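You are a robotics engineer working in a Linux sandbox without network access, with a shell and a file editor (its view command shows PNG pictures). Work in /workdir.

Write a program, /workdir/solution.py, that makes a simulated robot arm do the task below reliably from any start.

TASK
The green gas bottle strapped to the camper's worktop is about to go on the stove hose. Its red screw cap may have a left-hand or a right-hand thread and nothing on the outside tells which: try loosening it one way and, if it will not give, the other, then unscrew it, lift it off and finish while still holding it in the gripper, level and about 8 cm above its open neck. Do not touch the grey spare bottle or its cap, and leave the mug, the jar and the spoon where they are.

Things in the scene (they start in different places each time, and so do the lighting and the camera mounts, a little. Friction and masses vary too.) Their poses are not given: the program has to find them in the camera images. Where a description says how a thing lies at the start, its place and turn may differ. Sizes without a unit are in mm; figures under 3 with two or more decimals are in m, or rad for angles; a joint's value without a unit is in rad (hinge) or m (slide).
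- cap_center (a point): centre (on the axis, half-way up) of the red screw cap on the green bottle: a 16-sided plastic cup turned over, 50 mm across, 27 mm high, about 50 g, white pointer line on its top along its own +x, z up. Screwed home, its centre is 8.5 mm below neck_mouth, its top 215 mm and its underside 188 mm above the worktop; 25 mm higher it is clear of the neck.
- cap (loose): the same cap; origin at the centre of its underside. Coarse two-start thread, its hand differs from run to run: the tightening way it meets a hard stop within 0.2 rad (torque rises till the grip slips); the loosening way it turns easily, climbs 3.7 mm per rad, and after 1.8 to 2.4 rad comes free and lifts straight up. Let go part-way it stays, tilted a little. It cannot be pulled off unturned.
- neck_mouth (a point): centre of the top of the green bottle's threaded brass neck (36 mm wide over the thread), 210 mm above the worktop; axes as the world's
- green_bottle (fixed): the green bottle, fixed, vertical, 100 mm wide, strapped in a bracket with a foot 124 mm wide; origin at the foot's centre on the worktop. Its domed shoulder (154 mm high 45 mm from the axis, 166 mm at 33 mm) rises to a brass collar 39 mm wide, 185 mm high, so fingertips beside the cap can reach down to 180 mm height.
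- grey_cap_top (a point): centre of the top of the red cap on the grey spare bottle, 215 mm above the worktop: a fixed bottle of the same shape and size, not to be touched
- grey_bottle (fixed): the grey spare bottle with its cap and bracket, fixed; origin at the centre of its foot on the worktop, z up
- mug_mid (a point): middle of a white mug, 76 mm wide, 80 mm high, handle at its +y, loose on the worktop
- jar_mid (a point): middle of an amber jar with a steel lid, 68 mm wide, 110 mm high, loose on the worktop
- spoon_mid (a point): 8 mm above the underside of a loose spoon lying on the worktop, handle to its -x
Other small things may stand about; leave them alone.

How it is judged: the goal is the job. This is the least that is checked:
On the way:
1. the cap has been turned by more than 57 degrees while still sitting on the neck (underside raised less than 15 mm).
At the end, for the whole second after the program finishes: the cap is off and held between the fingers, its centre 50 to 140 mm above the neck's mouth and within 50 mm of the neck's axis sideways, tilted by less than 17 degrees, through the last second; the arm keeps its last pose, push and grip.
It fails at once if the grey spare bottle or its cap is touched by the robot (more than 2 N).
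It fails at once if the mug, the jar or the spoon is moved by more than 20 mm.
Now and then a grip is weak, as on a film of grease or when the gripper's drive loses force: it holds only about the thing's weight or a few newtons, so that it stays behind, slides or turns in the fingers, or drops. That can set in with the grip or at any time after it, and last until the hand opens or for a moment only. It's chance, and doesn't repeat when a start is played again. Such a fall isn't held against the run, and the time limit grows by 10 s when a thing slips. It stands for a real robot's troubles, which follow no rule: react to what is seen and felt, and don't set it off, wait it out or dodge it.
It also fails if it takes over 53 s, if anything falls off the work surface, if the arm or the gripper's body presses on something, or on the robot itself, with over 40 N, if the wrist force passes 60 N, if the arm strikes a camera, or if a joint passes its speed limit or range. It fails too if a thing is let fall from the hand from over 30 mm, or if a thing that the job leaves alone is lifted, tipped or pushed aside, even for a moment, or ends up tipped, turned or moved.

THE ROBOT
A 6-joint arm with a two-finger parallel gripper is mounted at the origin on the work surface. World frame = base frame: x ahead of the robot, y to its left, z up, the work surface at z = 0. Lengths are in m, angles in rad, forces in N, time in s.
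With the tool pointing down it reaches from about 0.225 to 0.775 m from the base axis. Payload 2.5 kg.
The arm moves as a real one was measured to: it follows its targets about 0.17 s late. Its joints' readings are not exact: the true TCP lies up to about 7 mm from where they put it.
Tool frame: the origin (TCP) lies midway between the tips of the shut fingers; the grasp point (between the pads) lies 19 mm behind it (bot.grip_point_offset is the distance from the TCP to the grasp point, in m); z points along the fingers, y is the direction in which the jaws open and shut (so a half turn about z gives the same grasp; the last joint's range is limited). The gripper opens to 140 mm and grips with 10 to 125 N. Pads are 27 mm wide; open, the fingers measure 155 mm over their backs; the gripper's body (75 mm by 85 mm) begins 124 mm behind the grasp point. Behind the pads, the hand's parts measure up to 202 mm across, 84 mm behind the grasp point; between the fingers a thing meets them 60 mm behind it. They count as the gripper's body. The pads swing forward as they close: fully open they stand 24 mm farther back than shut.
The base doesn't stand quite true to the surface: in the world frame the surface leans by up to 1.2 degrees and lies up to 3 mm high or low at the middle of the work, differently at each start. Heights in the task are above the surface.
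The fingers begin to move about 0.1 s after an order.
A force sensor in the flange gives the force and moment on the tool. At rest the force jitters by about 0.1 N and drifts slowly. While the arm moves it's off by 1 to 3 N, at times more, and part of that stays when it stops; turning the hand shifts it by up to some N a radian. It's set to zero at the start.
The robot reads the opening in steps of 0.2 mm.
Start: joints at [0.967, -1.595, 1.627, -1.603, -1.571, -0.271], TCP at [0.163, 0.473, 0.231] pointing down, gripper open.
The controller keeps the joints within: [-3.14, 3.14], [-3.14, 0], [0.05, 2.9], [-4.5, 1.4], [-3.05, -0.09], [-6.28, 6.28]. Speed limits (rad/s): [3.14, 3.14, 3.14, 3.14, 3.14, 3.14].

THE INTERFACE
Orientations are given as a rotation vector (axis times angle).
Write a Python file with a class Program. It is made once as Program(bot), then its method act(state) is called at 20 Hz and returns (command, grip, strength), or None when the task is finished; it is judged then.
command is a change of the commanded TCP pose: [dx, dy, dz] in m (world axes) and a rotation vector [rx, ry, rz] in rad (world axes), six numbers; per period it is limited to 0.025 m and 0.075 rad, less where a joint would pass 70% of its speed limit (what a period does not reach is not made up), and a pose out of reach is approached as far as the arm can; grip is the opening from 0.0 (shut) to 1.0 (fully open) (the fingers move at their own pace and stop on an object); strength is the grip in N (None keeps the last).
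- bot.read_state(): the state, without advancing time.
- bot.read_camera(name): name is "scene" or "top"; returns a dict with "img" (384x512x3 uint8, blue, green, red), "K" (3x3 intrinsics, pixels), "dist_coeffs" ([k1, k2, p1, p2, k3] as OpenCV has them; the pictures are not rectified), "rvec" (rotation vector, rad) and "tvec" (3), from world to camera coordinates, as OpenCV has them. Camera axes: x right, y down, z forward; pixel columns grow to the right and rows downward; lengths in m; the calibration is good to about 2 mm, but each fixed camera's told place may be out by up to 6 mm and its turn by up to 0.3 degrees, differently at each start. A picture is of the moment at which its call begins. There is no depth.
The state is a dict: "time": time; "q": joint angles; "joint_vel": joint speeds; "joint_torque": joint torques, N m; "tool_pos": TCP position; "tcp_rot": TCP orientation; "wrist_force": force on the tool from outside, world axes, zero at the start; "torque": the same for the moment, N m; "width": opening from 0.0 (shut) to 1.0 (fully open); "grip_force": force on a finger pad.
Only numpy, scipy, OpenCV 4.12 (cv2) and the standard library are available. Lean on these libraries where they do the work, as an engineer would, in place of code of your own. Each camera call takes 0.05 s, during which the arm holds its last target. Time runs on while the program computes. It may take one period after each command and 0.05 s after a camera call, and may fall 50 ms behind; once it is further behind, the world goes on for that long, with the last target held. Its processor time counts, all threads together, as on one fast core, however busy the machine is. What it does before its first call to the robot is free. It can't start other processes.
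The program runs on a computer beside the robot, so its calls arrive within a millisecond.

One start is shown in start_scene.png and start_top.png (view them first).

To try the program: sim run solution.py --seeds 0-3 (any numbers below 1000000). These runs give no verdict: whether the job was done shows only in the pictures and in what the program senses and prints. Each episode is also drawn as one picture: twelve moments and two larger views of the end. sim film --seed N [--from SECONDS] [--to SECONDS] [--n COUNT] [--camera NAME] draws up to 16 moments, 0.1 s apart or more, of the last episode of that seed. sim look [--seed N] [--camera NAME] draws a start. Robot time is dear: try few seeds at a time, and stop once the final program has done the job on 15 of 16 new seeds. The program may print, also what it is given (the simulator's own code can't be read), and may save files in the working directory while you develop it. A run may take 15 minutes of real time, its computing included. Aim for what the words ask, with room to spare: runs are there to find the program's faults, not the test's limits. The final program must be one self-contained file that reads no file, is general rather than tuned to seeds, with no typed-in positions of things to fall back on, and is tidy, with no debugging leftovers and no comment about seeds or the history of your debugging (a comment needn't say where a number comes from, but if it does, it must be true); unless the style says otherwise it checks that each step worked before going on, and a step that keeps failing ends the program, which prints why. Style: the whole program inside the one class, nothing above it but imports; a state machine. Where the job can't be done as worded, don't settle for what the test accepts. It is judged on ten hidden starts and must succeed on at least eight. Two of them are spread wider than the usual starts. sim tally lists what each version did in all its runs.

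View /workdir/start_scene.png

View /workdir/start_top.png

```bash
cd /workdir; ls -la; sim --help; sim run --help; sim look --help; sim film --help; python3 -c "import cv2,scipy,numpy;print(cv2.__version__,scipy.__version__,numpy.__version__)"; nproc
```

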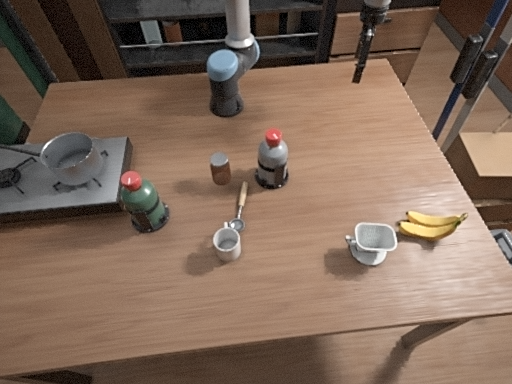

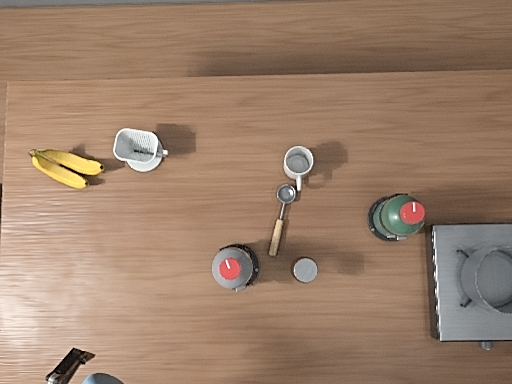

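```text
total 548
drwxr-xr-x  3 agent agent   4096 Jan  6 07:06 .
drwxr-xr-x 23 root  root    4096 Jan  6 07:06 ..
drwxr-xr-x  2 agent agent   4096 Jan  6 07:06 pics
-rw-r--r--  1 agent agent 294120 Jan  1  1970 start_scene.png
-rw-r--r--  1 agent agent 253370 Jan  1  1970 start_top.png
usage: sim [-h] {run,look,film,tally} ...

positional arguments:
  {run,look,film,tally}

options:
  -h, --help            show this help message and exit
usage: sim run [-h] [--seeds SEEDS] [--film] program

positional arguments:
  program

options:
  -h, --help     show this help message and exit
  --seeds SEEDS
  --film
usage: sim look [-h] [--seed SEED] [--camera CAMERA]

options:
  -h, --help       show this help message and exit
  --seed SEED
  --camera CAMERA
usage: sim film [-h] [--seed SEED] [--from START] [--to STOP] [--n N]
                [--camera CAMERA]

options:
  -h, --help       show this help message and exit
  --seed SEED
  --from START
  --to STOP
  --n N
  --camera CAMERA
4.12.0 1.16.1 2.3.5
4
```

```bash
cd /workdir; mkdir -p d; cat > dump.py <<'E'
import pickle, numpy as np, time, os
class Program:
    def __init__(s,bot):
        s.bot=bot
    def act(s,st):
        c={n:s.bot.read_camera(n) for n in ("scene","top")}
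        k=len(os.listdir('/workdir/d'))
        pickle.dump((st,c),open('/workdir/d/%02d.pkl'%k,'wb'))
        if k==0:
            print(st, s.bot.grip_point_offset, [a for a in dir(s.bot)])
            for n in c: print({a:b for a,b in c[n].items() if a!='img'})
        return None
E
sim look --seed 1; sim look --seed 1 --camera top; ls pics; time sim run dump.py --seeds 0; ls d pics; sim tally
```

```text
picture: /workdir/pics/look_1.png
picture: /workdir/pics/look_2.png
look_1.png
look_2.png
seed 0: ran (1.4 s)
  peaks (forces smoothed over 0.04 s; joint_speed as a share of its limit): {'wrist_N': 0.02, 'joint_speed': 0.0}
  printed:
    {'time': 0.0, 'q': array([ 0.966696, -1.5945  ,  1.627212, -1.6035  , -1.5708  , -0.27132 ]), 'joint_vel': array([ 9.63898213e-04, -5.53862576e-04, -1.67655199e-03, -1.56221281e-03,
           -1.69783734e-03,  9.65207462e-05]), 'joint_torque': array([ 1.21802926e-03, -2.31157697e+01, -2.36517458e+01, -2.62209359e+00,
           -1.28774984e-02,  8.72261314e-03]), 'tool_pos': array([0.16334149, 0.47257157, 0.23119296]), 'tcp_rot': array([ 2.55867897e+00,  1.82283482e+00, -1.03310930e-05]), 'wrist_force': array([0., 0., 0.]), 'torque': array([-5.09248747e-05, -7.16529256e-04,  4.33435999e-04]), 'grip_force': 0.0, 'width': 1.0003499999999999} 0.0188 ['MotionError', '__class__', '__delattr__', '__dict__', '__dir__', '__doc__', '__eq__', '__format__', '__ge__', '__getattribute__', '__getstate__', '__gt__', '__hash__', '__init__', '__init_subclass__', '__le__', '__lt__', '__module__', '__ne__', '__new__', '__reduce__', '__reduce_ex__', '__repr__', '__setattr__', '__sizeof__', '__str__', '__subclasshook__', '__weakref__', 'grip_point_offset', 'read_camera', 'read_state']
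    {'K': array([[322.97563064,   0.        , 257.16009025],
           [  0.        , 322.97563064, 186.8606972 ],
           [  0.        ,   0.        ,   1.        ]]), 'dist_coeffs': array([0.03009169, 0.        , 0.        , 0.        , 0.        ]), 'rvec': array([ 1.94420409,  1.77236502, -0.535625  ]), 'tvec': array([-0.11212457, -0.38272088,  1.39864748])}
    {'K': array([[462.15121123,   0.        , 260.57994574],
           [  0.        , 462.15121123, 198.93193666],
           [  0.        ,   0.        ,   1.        ]]), 'dist_coeffs': array([0.00720741, 0.        , 0.        , 0.        , 0.        ]), 'rvec': array([ 2.1613703 , -2.13919499,  0.12384257]), 'tvec': array([0.05376978, 0.59151104, 1.22640998])}
1 run
d:
00.pkl

pics:
look_1.png
look_2.png
version 1, dump.py: 1 runs, on seeds 0; peak wrist force 0 N, highest fall 0 mm, largest shift of a thing to be left alone 0 mm
The program as it stands hasn't run.

real	0m2.833s
user	0m0.020s
sys	0m0.004s
```

```bash
cd /workdir; for s in 2 3 4 5 6 7 8 9 10 11; do sim look --seed $s; sim look --seed $s --camera top; done >/dev/null; python3 -c "
import cv2,numpy as np
im=[cv2.imread('pics/look_%d.png'%i) for i in range(1,23)]
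print(im[0].shape)
for k in range(2):
  a=im[k*12:k*12+12]
  while len(a)<12:a.append(im[0]*0)
  cv2.imwrite('m%d.png'%k,np.vstack([np.hstack(a[i*4:i*4+4]) for i in range(3)]))
"
```

View /workdir/m0.png

View /workdir/m1.png

```text
(384, 512, 3)
```

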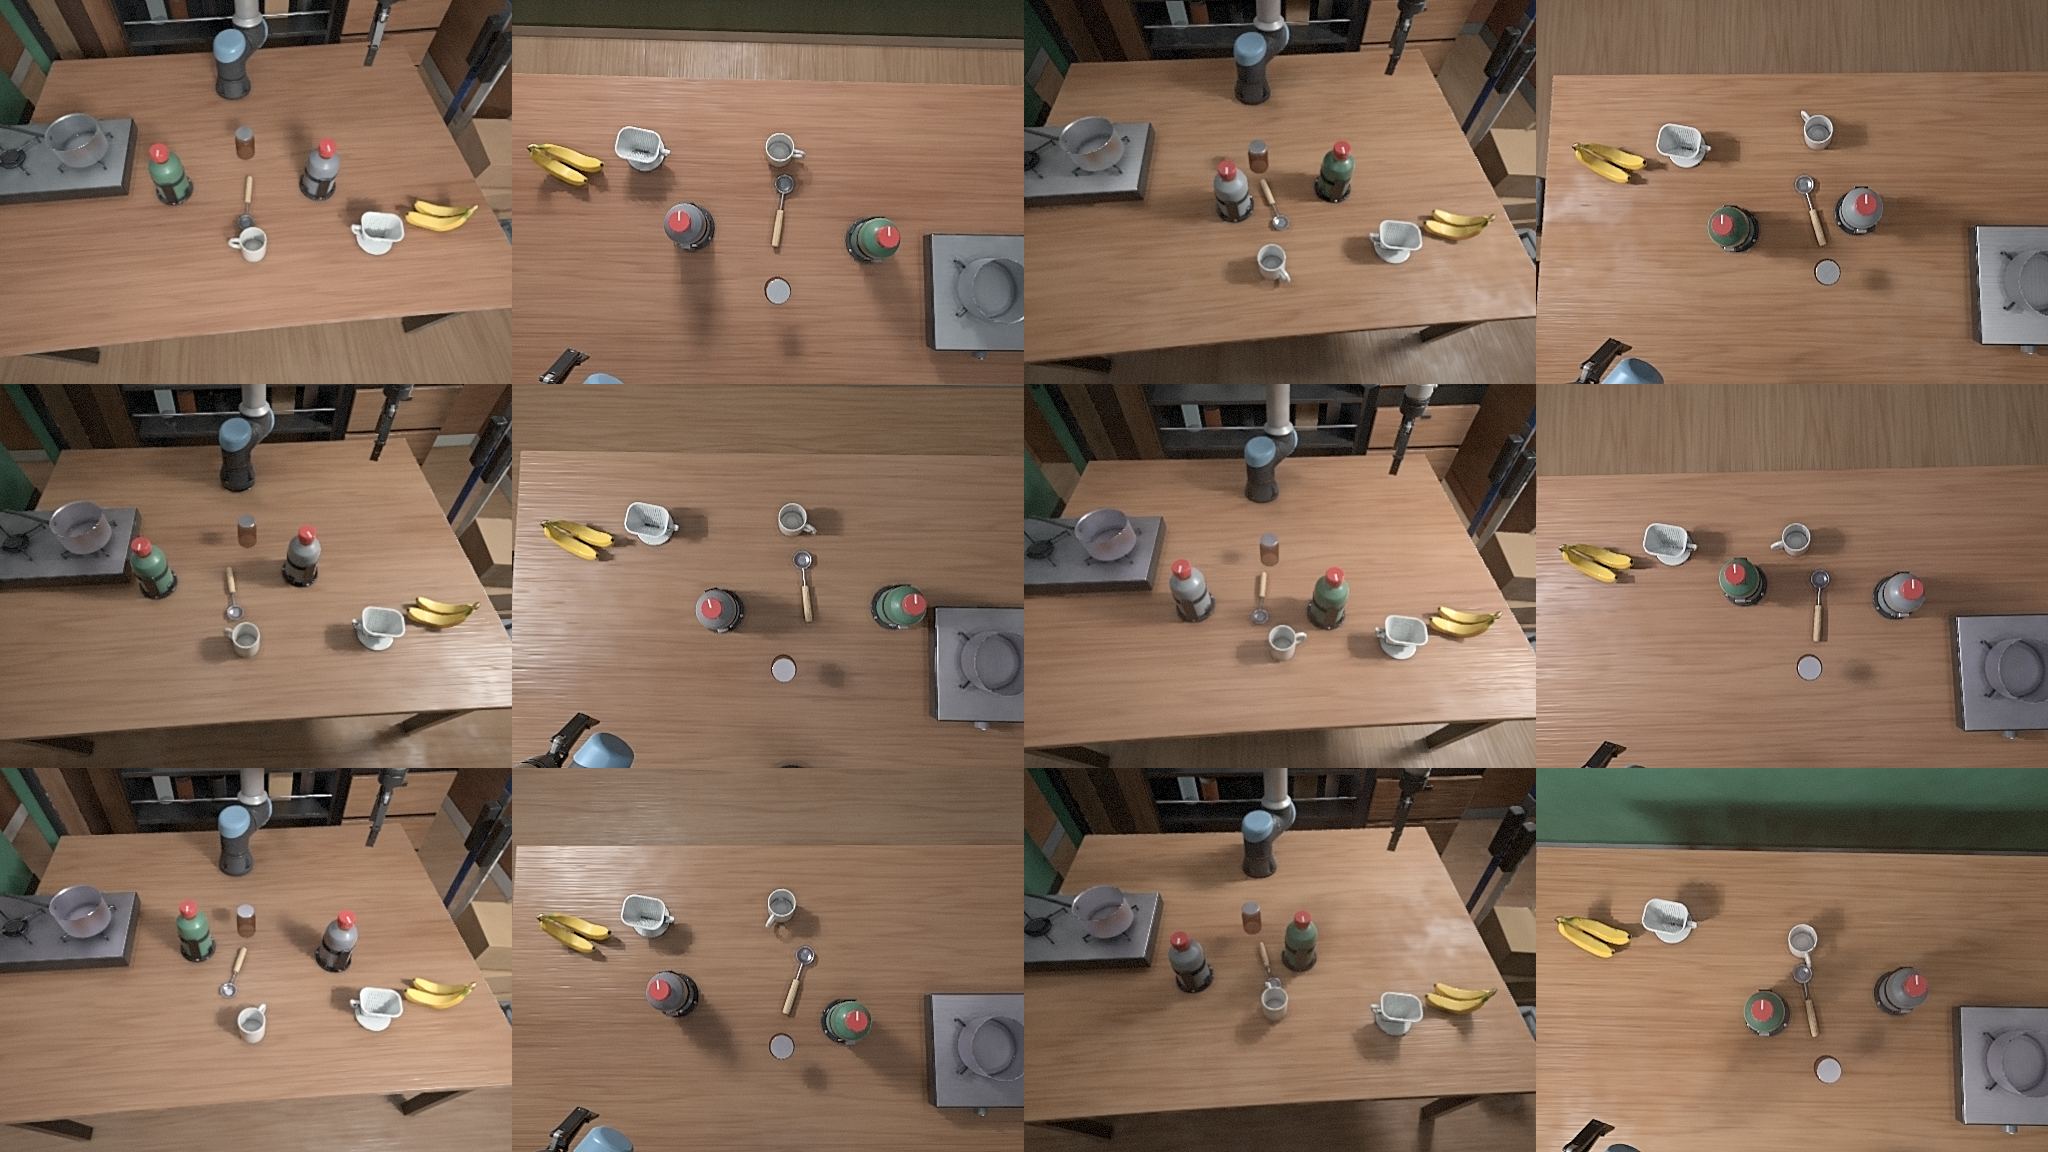

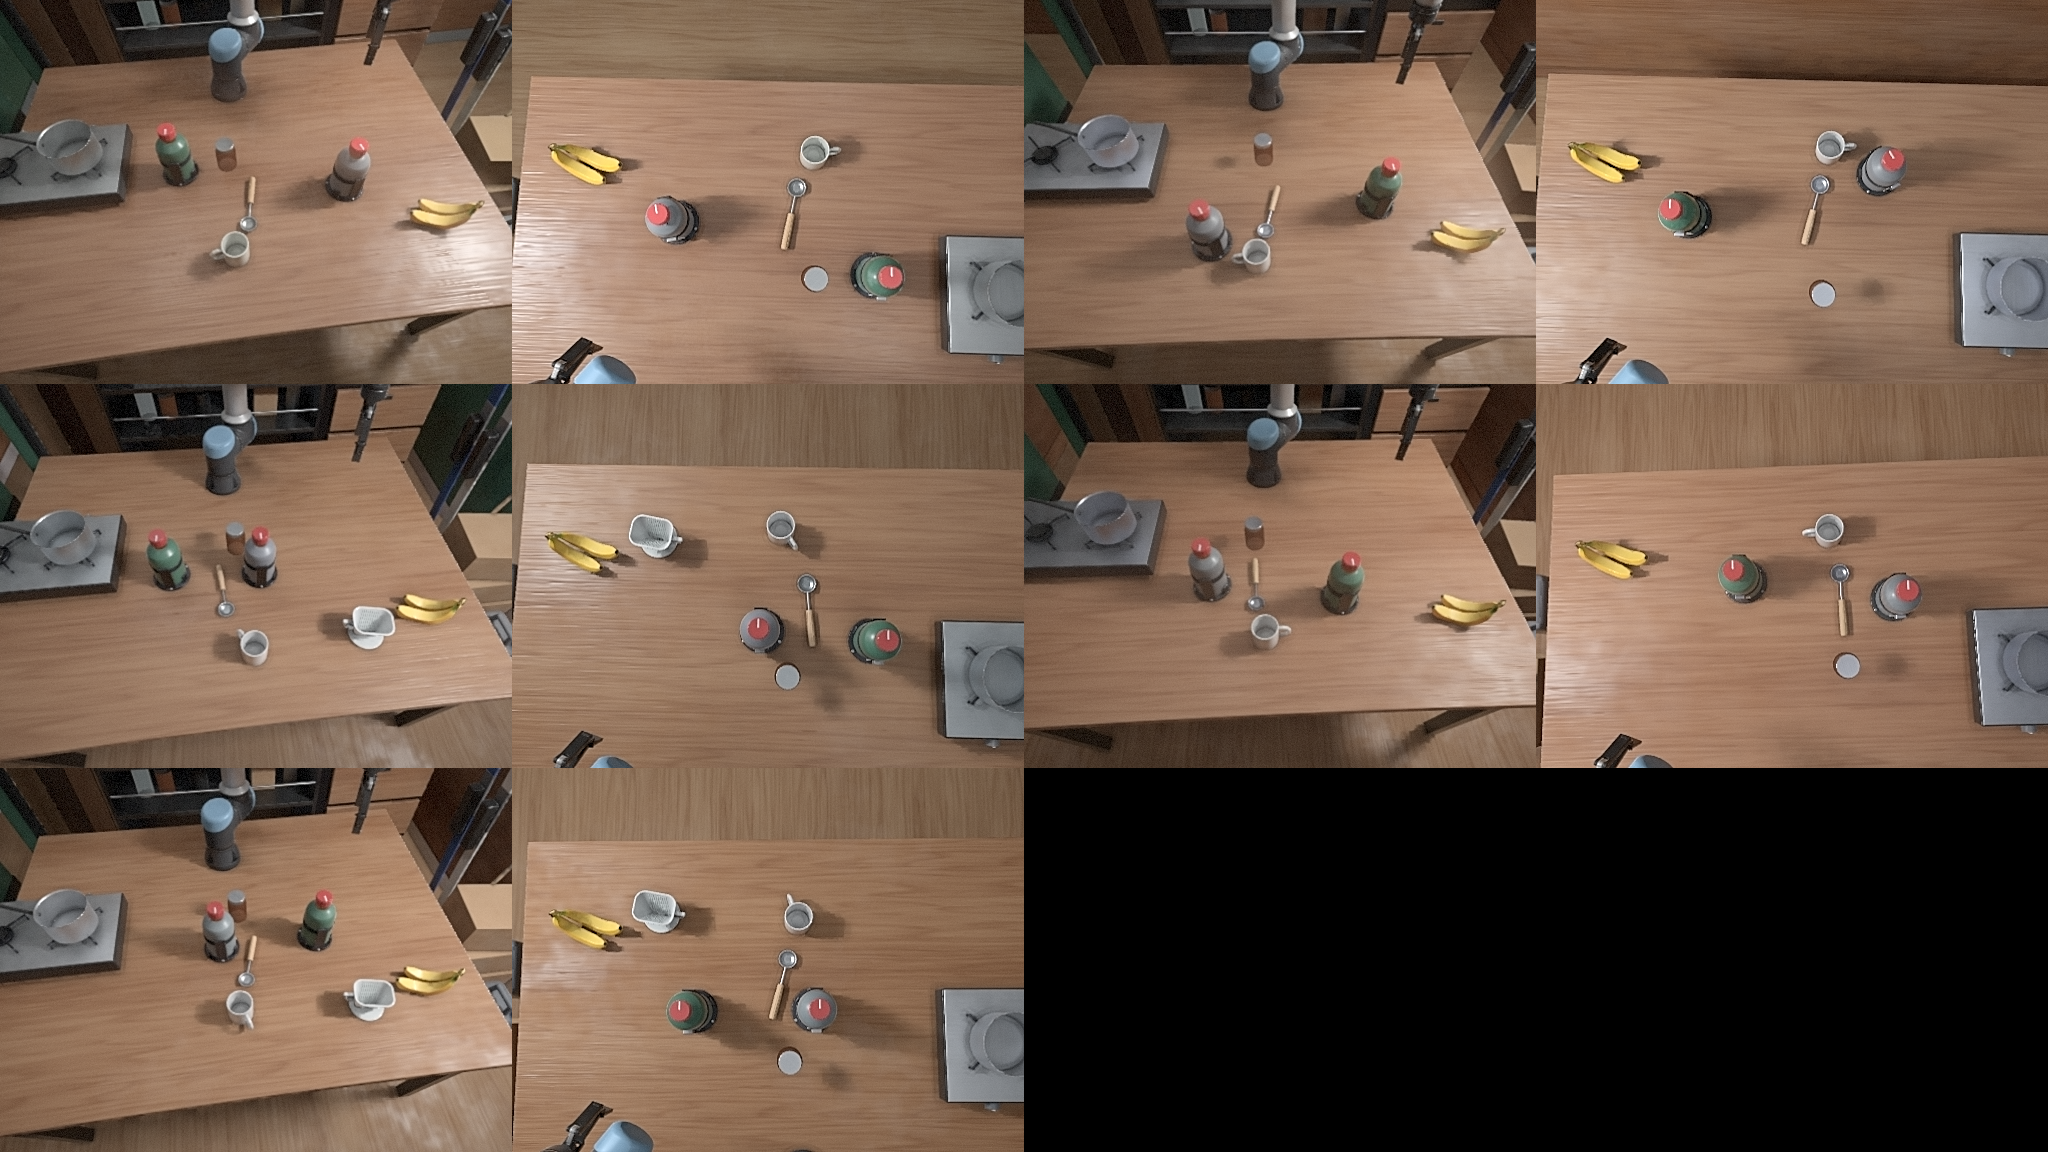

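```bash
cd /workdir; sed -i "s|k=len(os.listdir('/workdir/d'))|k=int(abs(c['top']['tvec'][0])*1e7)|" dump.py; sim run dump.py --seeds 1-6 | grep seed; ls d; python3 -c "
import pickle,glob,cv2,numpy as np
rows=[]
for f in sorted(glob.glob('d/*')):
  st,c=pickle.load(open(f,'rb')); r=[]
  for n in c:
    R=cv2.Rodrigues(c[n]['rvec'])[0]; print(n,(-R.T@c[n]['tvec']).round(3),c[n]['K'][0,0].round(),end=' ')
    im=c[n]['img'];h=cv2.cvtColor(im,cv2.COLOR_BGR2HSV)
    m=(((h[...,0]<5)|(h[...,0]>170))&(h[...,1]>130)&(h[...,2]>90)).astype('u1')
    N,l,s,ce=cv2.connectedComponentsWithStats(m)
    for i in np.argsort(-s[1:,4])[:2]+1:
      r.append(cv2.resize(cv2.getRectSubPix(im,(60,60),tuple(ce[i].round()+.5)),None,fx=4,fy=4,interpolation=0)); print(s[i,4],np.median(im[l==i],0),end='')
  print();rows.append(np.vstack(r))
cv2.imwrite('m0.png',np.hstack(rows))
"
```

View /workdir/m0.png

```text
seed 1: ran (1.4 s)
seed 2: ran (1.4 s)
seed 3: ran (1.4 s)
seed 4: ran (1.4 s)
seed 5: ran (1.4 s)
seed 6: ran (1.4 s)
00.pkl
378900.pkl
396594.pkl
484707.pkl
543868.pkl
673746.pkl
883739.pkl
scene [ 1.115 -0.013  0.934] 323.0 51 [ 57.  65. 128.]39 [ 90.  95. 188.]top [0.431 0.044 1.292] 462.0 191 [ 81.  79. 174.]159 [ 90.  88. 193.]
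scene [1.13  0.022 0.931] 323.0 108 [ 68.  71. 147.]16 [ 42.5  49.5 102. ]top [0.444 0.059 1.274] 462.0 193 [ 71.  73. 155.]166 [ 84.   86.5 179. ]
scene [1.114 0.02  0.924] 323.0 175 [ 93.  97. 201.]170 [ 91.  94. 198.]top [0.451 0.081 1.273] 462.0 221 [ 86.  86. 194.]160 [ 97.  96. 205.]
scene [1.086 0.019 0.934] 323.0 130 [ 79.   81.  171.5]66 [ 49.5  53.5 122. ]top [0.431 0.038 1.299] 462.0 184 [ 76.   75.  163.5]101 [ 93.  92. 192.]
scene [1.127e+00 1.000e-03 9.260e-01] 323.0 63 [ 67.  72. 158.]57 [106. 108. 222.]top [0.434 0.037 1.301] 462.0 205 [ 76.  76. 171.]135 [ 91.  90. 193.]
scene [1.14  0.017 0.919] 323.0 76 [ 95.  101.  202.5]67 [ 66.  73. 147.]top [0.461 0.056 1.299] 462.0 200 [ 78.  77. 177.]188 [ 76.  75. 163.]
scene [1.084 0.011 0.927] 323.0 134 [ 78.   83.  169.5]39 [ 56.  62. 129.]top [0.423 0.033 1.271] 462.0 210 [ 72.5  72.  160. ]28 [ 86.  85. 178.]
```

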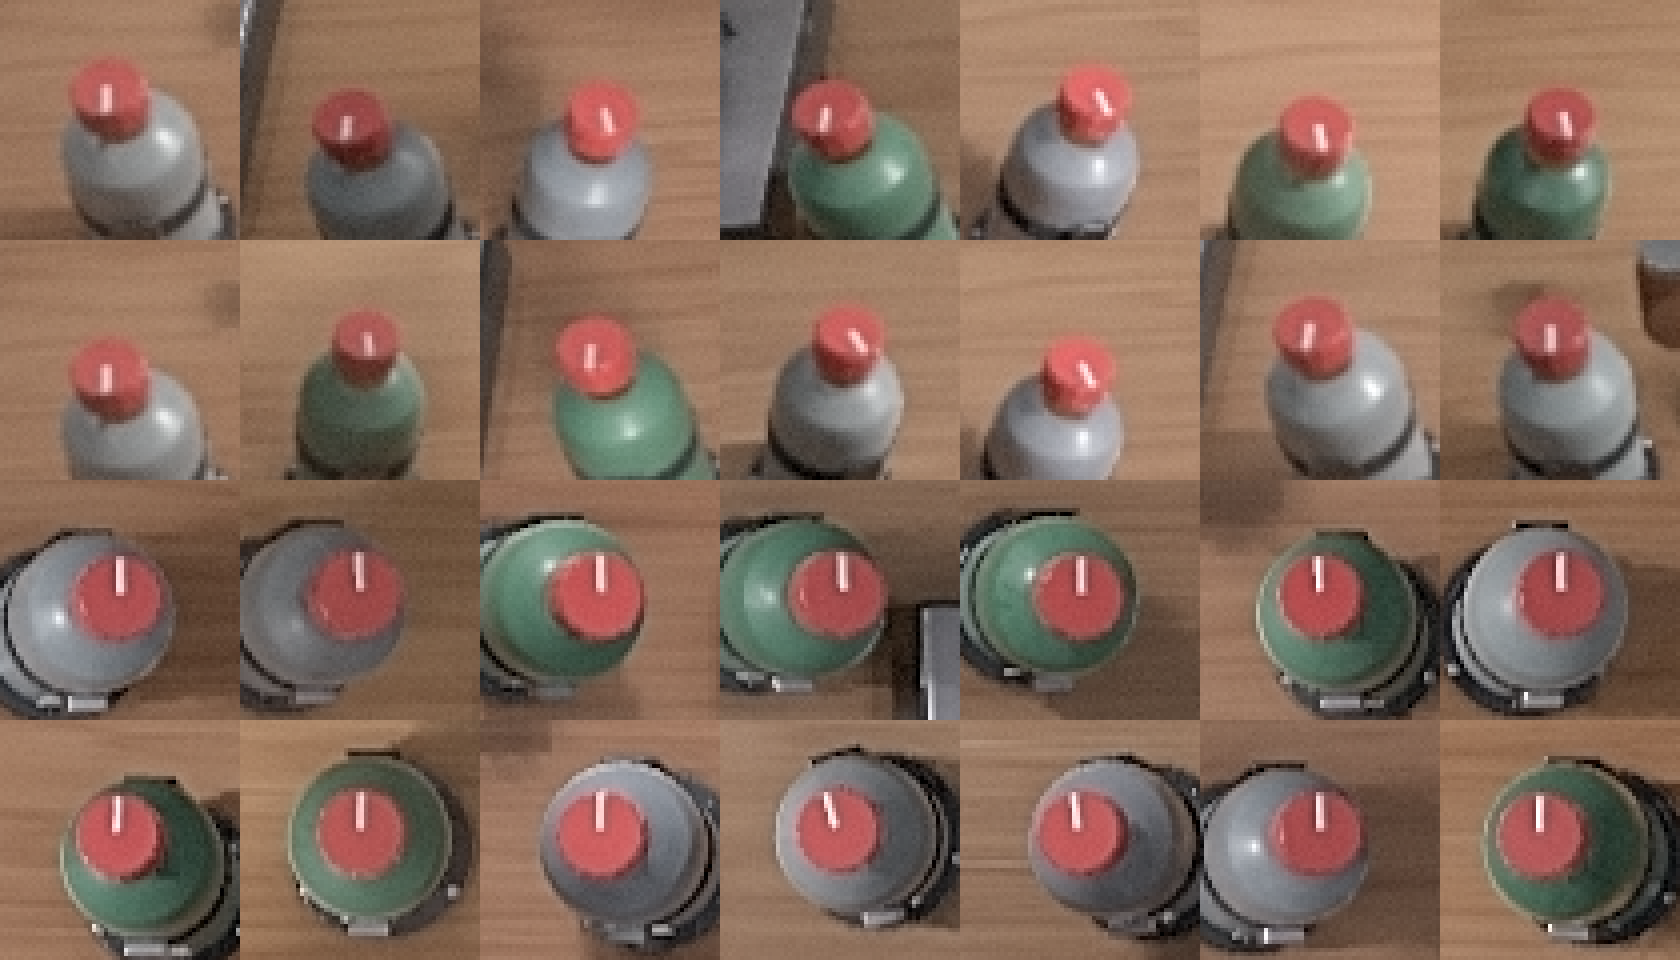

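```bash
cd /workdir; mkdir -p logs; cat > exp.py <<'E'
import pickle, numpy as np, cv2
from scipy.spatial.transform import Rotation as Ro
def blobs(c,z):
    im=c['img'].astype('f4'); b,g,r=cv2.split(cv2.GaussianBlur(im,(3,3),0.7))
    m=((r-2*g+b)/(r+g+b+30)>0.13)&(r>1.4*g)
    m=cv2.morphologyEx(m.astype('u1'),cv2.MORPH_CLOSE,np.ones((3,3),'u1'))
    R=cv2.Rodrigues(c['rvec'])[0];o=-R.T@c['tvec'];out=[]
    for k in cv2.findContours(m,0,1)[0]:
        M=cv2.moments(cv2.convexHull(k))
        if M['m00']<40: continue
        u=np.array([M['m10'],M['m01']])/M['m00']
        d=R.T@np.append(cv2.undistortPoints(u.reshape(1,1,2),c['K'],c['dist_coeffs']).ravel(),1)
        p=o+d*(z-o[2])/d[2]
        a=np.linspace(0,6.28,32);ring=p+np.c_[.042*np.cos(a),.042*np.sin(a),0*a-.044]
        q=cv2.projectPoints(ring,c['rvec'],c['tvec'],c['K'],c['dist_coeffs'])[0].reshape(-1,2).round().astype(int).clip(0,[511,383])
        s=im[q[:,1],q[:,0]]
        out.append((p,M['m00'],np.mean((s[:,1]-s[:,2])/s.sum(1)>.04)))
    return out
class Program:
    def __init__(s,bot):
        s.bot=bot;s.g=s.run();s.log=[];s.ims=[];s.grip=.65;s.N=10;s.tag=''
    def act(s,st):
        s.st=st
        if not s.log: s.p=st['tool_pos'].copy(); s.R=Ro.from_rotvec(st['tcp_rot']); s.yaw=np.arctan2(*s.R.as_matrix()[1::-1,0])
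        try: d=np.array(next(s.g),float)
        except StopIteration:
            pickle.dump((s.log,s.ims),open('/workdir/logs/exp.pkl','wb'));return None
        s.p+=d[:3];s.yaw+=d[3]
        s.log.append(dict(st,tag=s.tag,p=s.p.copy(),yaw=s.yaw))
        return [*d[:3],0,0,d[3]],s.grip,s.N
    def go(s,p,yaw,T):
        d=np.append(p-s.p,yaw-s.yaw);n=int(T*20);w=np.diff(.5-.5*np.cos(np.linspace(0,np.pi,n+1)))
        for x in w: yield d*x
    def wait(s,T):
        for i in range(int(T*20)): yield np.zeros(4)
    def snap(s): s.ims.append({n:s.bot.read_camera(n) for n in('scene','top')})
    def adm(s,g=1e-4):
        f=s.st['wrist_force']-s.f0
        return np.clip(g*np.sign(f)*np.maximum(abs(f)-1,0),-.001,.001)
    def run(s):
        s.snap();B=blobs(s.ims[0]['top'],.2015);print(B,blobs(s.ims[0]['scene'],.2015))
        c=max(B,key=lambda b:b[2])[0]
        s.tag='go'
        yield from s.go(s.p+[0,0,.06],s.yaw,.6)
        yield from s.go(np.r_[c[:2],.28],np.pi/2,2.5)
        yield from s.go(np.r_[c[:2],.187],np.pi/2,1.5)
        for yaw in (np.pi/2,np.pi):
            s.tag='turn';yield from s.go(s.p,yaw,1.8 if yaw>2 else .1)
            yield from s.wait(.5);s.f0=s.st['wrist_force'].copy();s.m0=s.st['torque'].copy();s.snap()
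            s.tag='close';s.grip=0.25
            yield from s.wait(1.)
            s.tag='adm'
            for i in range(40): yield [*s.adm()[:2],0,0]
            if yaw<2: s.tag='open';s.grip=.55; yield from s.wait(.6)
        s.tag='firm';s.N=40;s.grip=0
        for i in range(15): yield [*s.adm(5e-5),0]
        y0=s.yaw;sg=1;s.tag='probe'
        while abs(s.yaw-y0)<.5:
            if -sg*(s.st['torque']-s.m0)[2]>.6 and sg>0: sg=-1
            yield [*s.adm(5e-5),sg*.012]
        s.tag='unscrew'
        while abs(s.yaw-y0)<np.pi:
            if abs(s.st['wrist_force']).max()>40: return
            yield [*(s.adm(5e-5)+[0,0,.0037*.03]),sg*.03]
        s.tag='lift';yield from s.wait(.4);s.snap()
        for i in range(40):
            if abs(s.st['wrist_force']).max()>30: return
            yield [*(s.adm(5e-5)+[0,0,.0005]),0]
        yield from s.go(s.p+[0,0,.06],s.yaw,1.);yield from s.wait(.5);s.snap()
E
cat > plot.py <<'E'
import pickle,sys,numpy as np
import matplotlib;matplotlib.use('Agg');import matplotlib.pyplot as P
L,I=pickle.load(open(sys.argv[1],'rb'));t0=float(sys.argv[2]) if len(sys.argv)>2 else 0
L=[l for l in L if l['time']>=t0]
g=lambda k:np.array([l[k] for l in L]);t=g('time')
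f,a=P.subplots(6,1,figsize=(16,13),sharex=True)
a[0].plot(t,g('wrist_force'));a[1].plot(t,g('torque'));a[2].plot(t,g('width')*140);a[2].set_ylim(44,66);a[3].plot(t,g('grip_force'))
ref=g('p')[len(t)//2];a[4].plot(t,(g('p')-ref)*1e3);a[4].set_prop_cycle(None);a[4].plot(t,(g('tool_pos')-ref)*1e3,':');a[4].set_ylim(-15,20);a[5].plot(t,g('yaw'))
for i in range(1,len(L)):
  if L[i]['tag']!=L[i-1]['tag']:
    for x in a:x.axvline(t[i],c='k',lw=.4)
    a[5].text(t[i],L[i]['yaw'],L[i]['tag'],rotation=90)
for x in a:x.grid()
P.tight_layout();P.savefig('plot.png',dpi=100)
E
python3 -c "
import exp,pickle,glob
for f in sorted(glob.glob('d/*')):
  st,c=pickle.load(open(f,'rb'))
  for n in c: print(n,[(p[:2].round(3),int(a),round(float(g),2)) for p,a,g in exp.blobs(c[n],.2015)])
"; python3 -c "import matplotlib"
```

```text
scene [(array([0.615, 0.268]), 237, 0.22), (array([ 0.568, -0.181]), 259, 0.0)]
top [(array([ 0.572, -0.181]), 363, 0.0), (array([0.627, 0.266]), 317, 0.56)]
scene [(array([ 0.548, -0.228]), 255, 0.0), (array([0.477, 0.128]), 166, 0.31)]
top [(array([0.485, 0.128]), 303, 0.5), (array([ 0.549, -0.227]), 372, 0.0)]
scene [(array([ 0.499, -0.222]), 281, 0.56), (array([0.528, 0.262]), 273, 0.0)]
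top [(array([ 0.49 , -0.217]), 349, 0.62), (array([0.518, 0.269]), 369, 0.0)]
scene [(array([ 0.507, -0.278]), 277, 0.47), (array([0.491, 0.199]), 235, 0.0)]
top [(array([0.486, 0.198]), 328, 0.0), (array([ 0.502, -0.283]), 338, 0.59)]
scene [(array([0.505, 0.317]), 247, 0.0), (array([ 0.438, -0.154]), 221, 0.47)]
top [(array([ 0.434, -0.15 ]), 302, 0.69), (array([0.51 , 0.319]), 359, 0.0)]
scene [(array([0.608, 0.199]), 226, 0.34), (array([ 0.564, -0.228]), 266, 0.0)]
top [(array([ 0.564, -0.225]), 366, 0.0), (array([0.612, 0.197]), 291, 0.66)]
scene [(array([ 0.544, -0.077]), 255, 0.0), (array([0.491, 0.256]), 216, 0.41)]
top [(array([0.501, 0.253]), 310, 0.78), (array([ 0.549, -0.08 ]), 344, 0.0)]
Traceback (most recent call last):
  File "<string>", line 1, in <module>
    import matplotlib
ModuleNotFoundError: No module named 'matplotlib'
```

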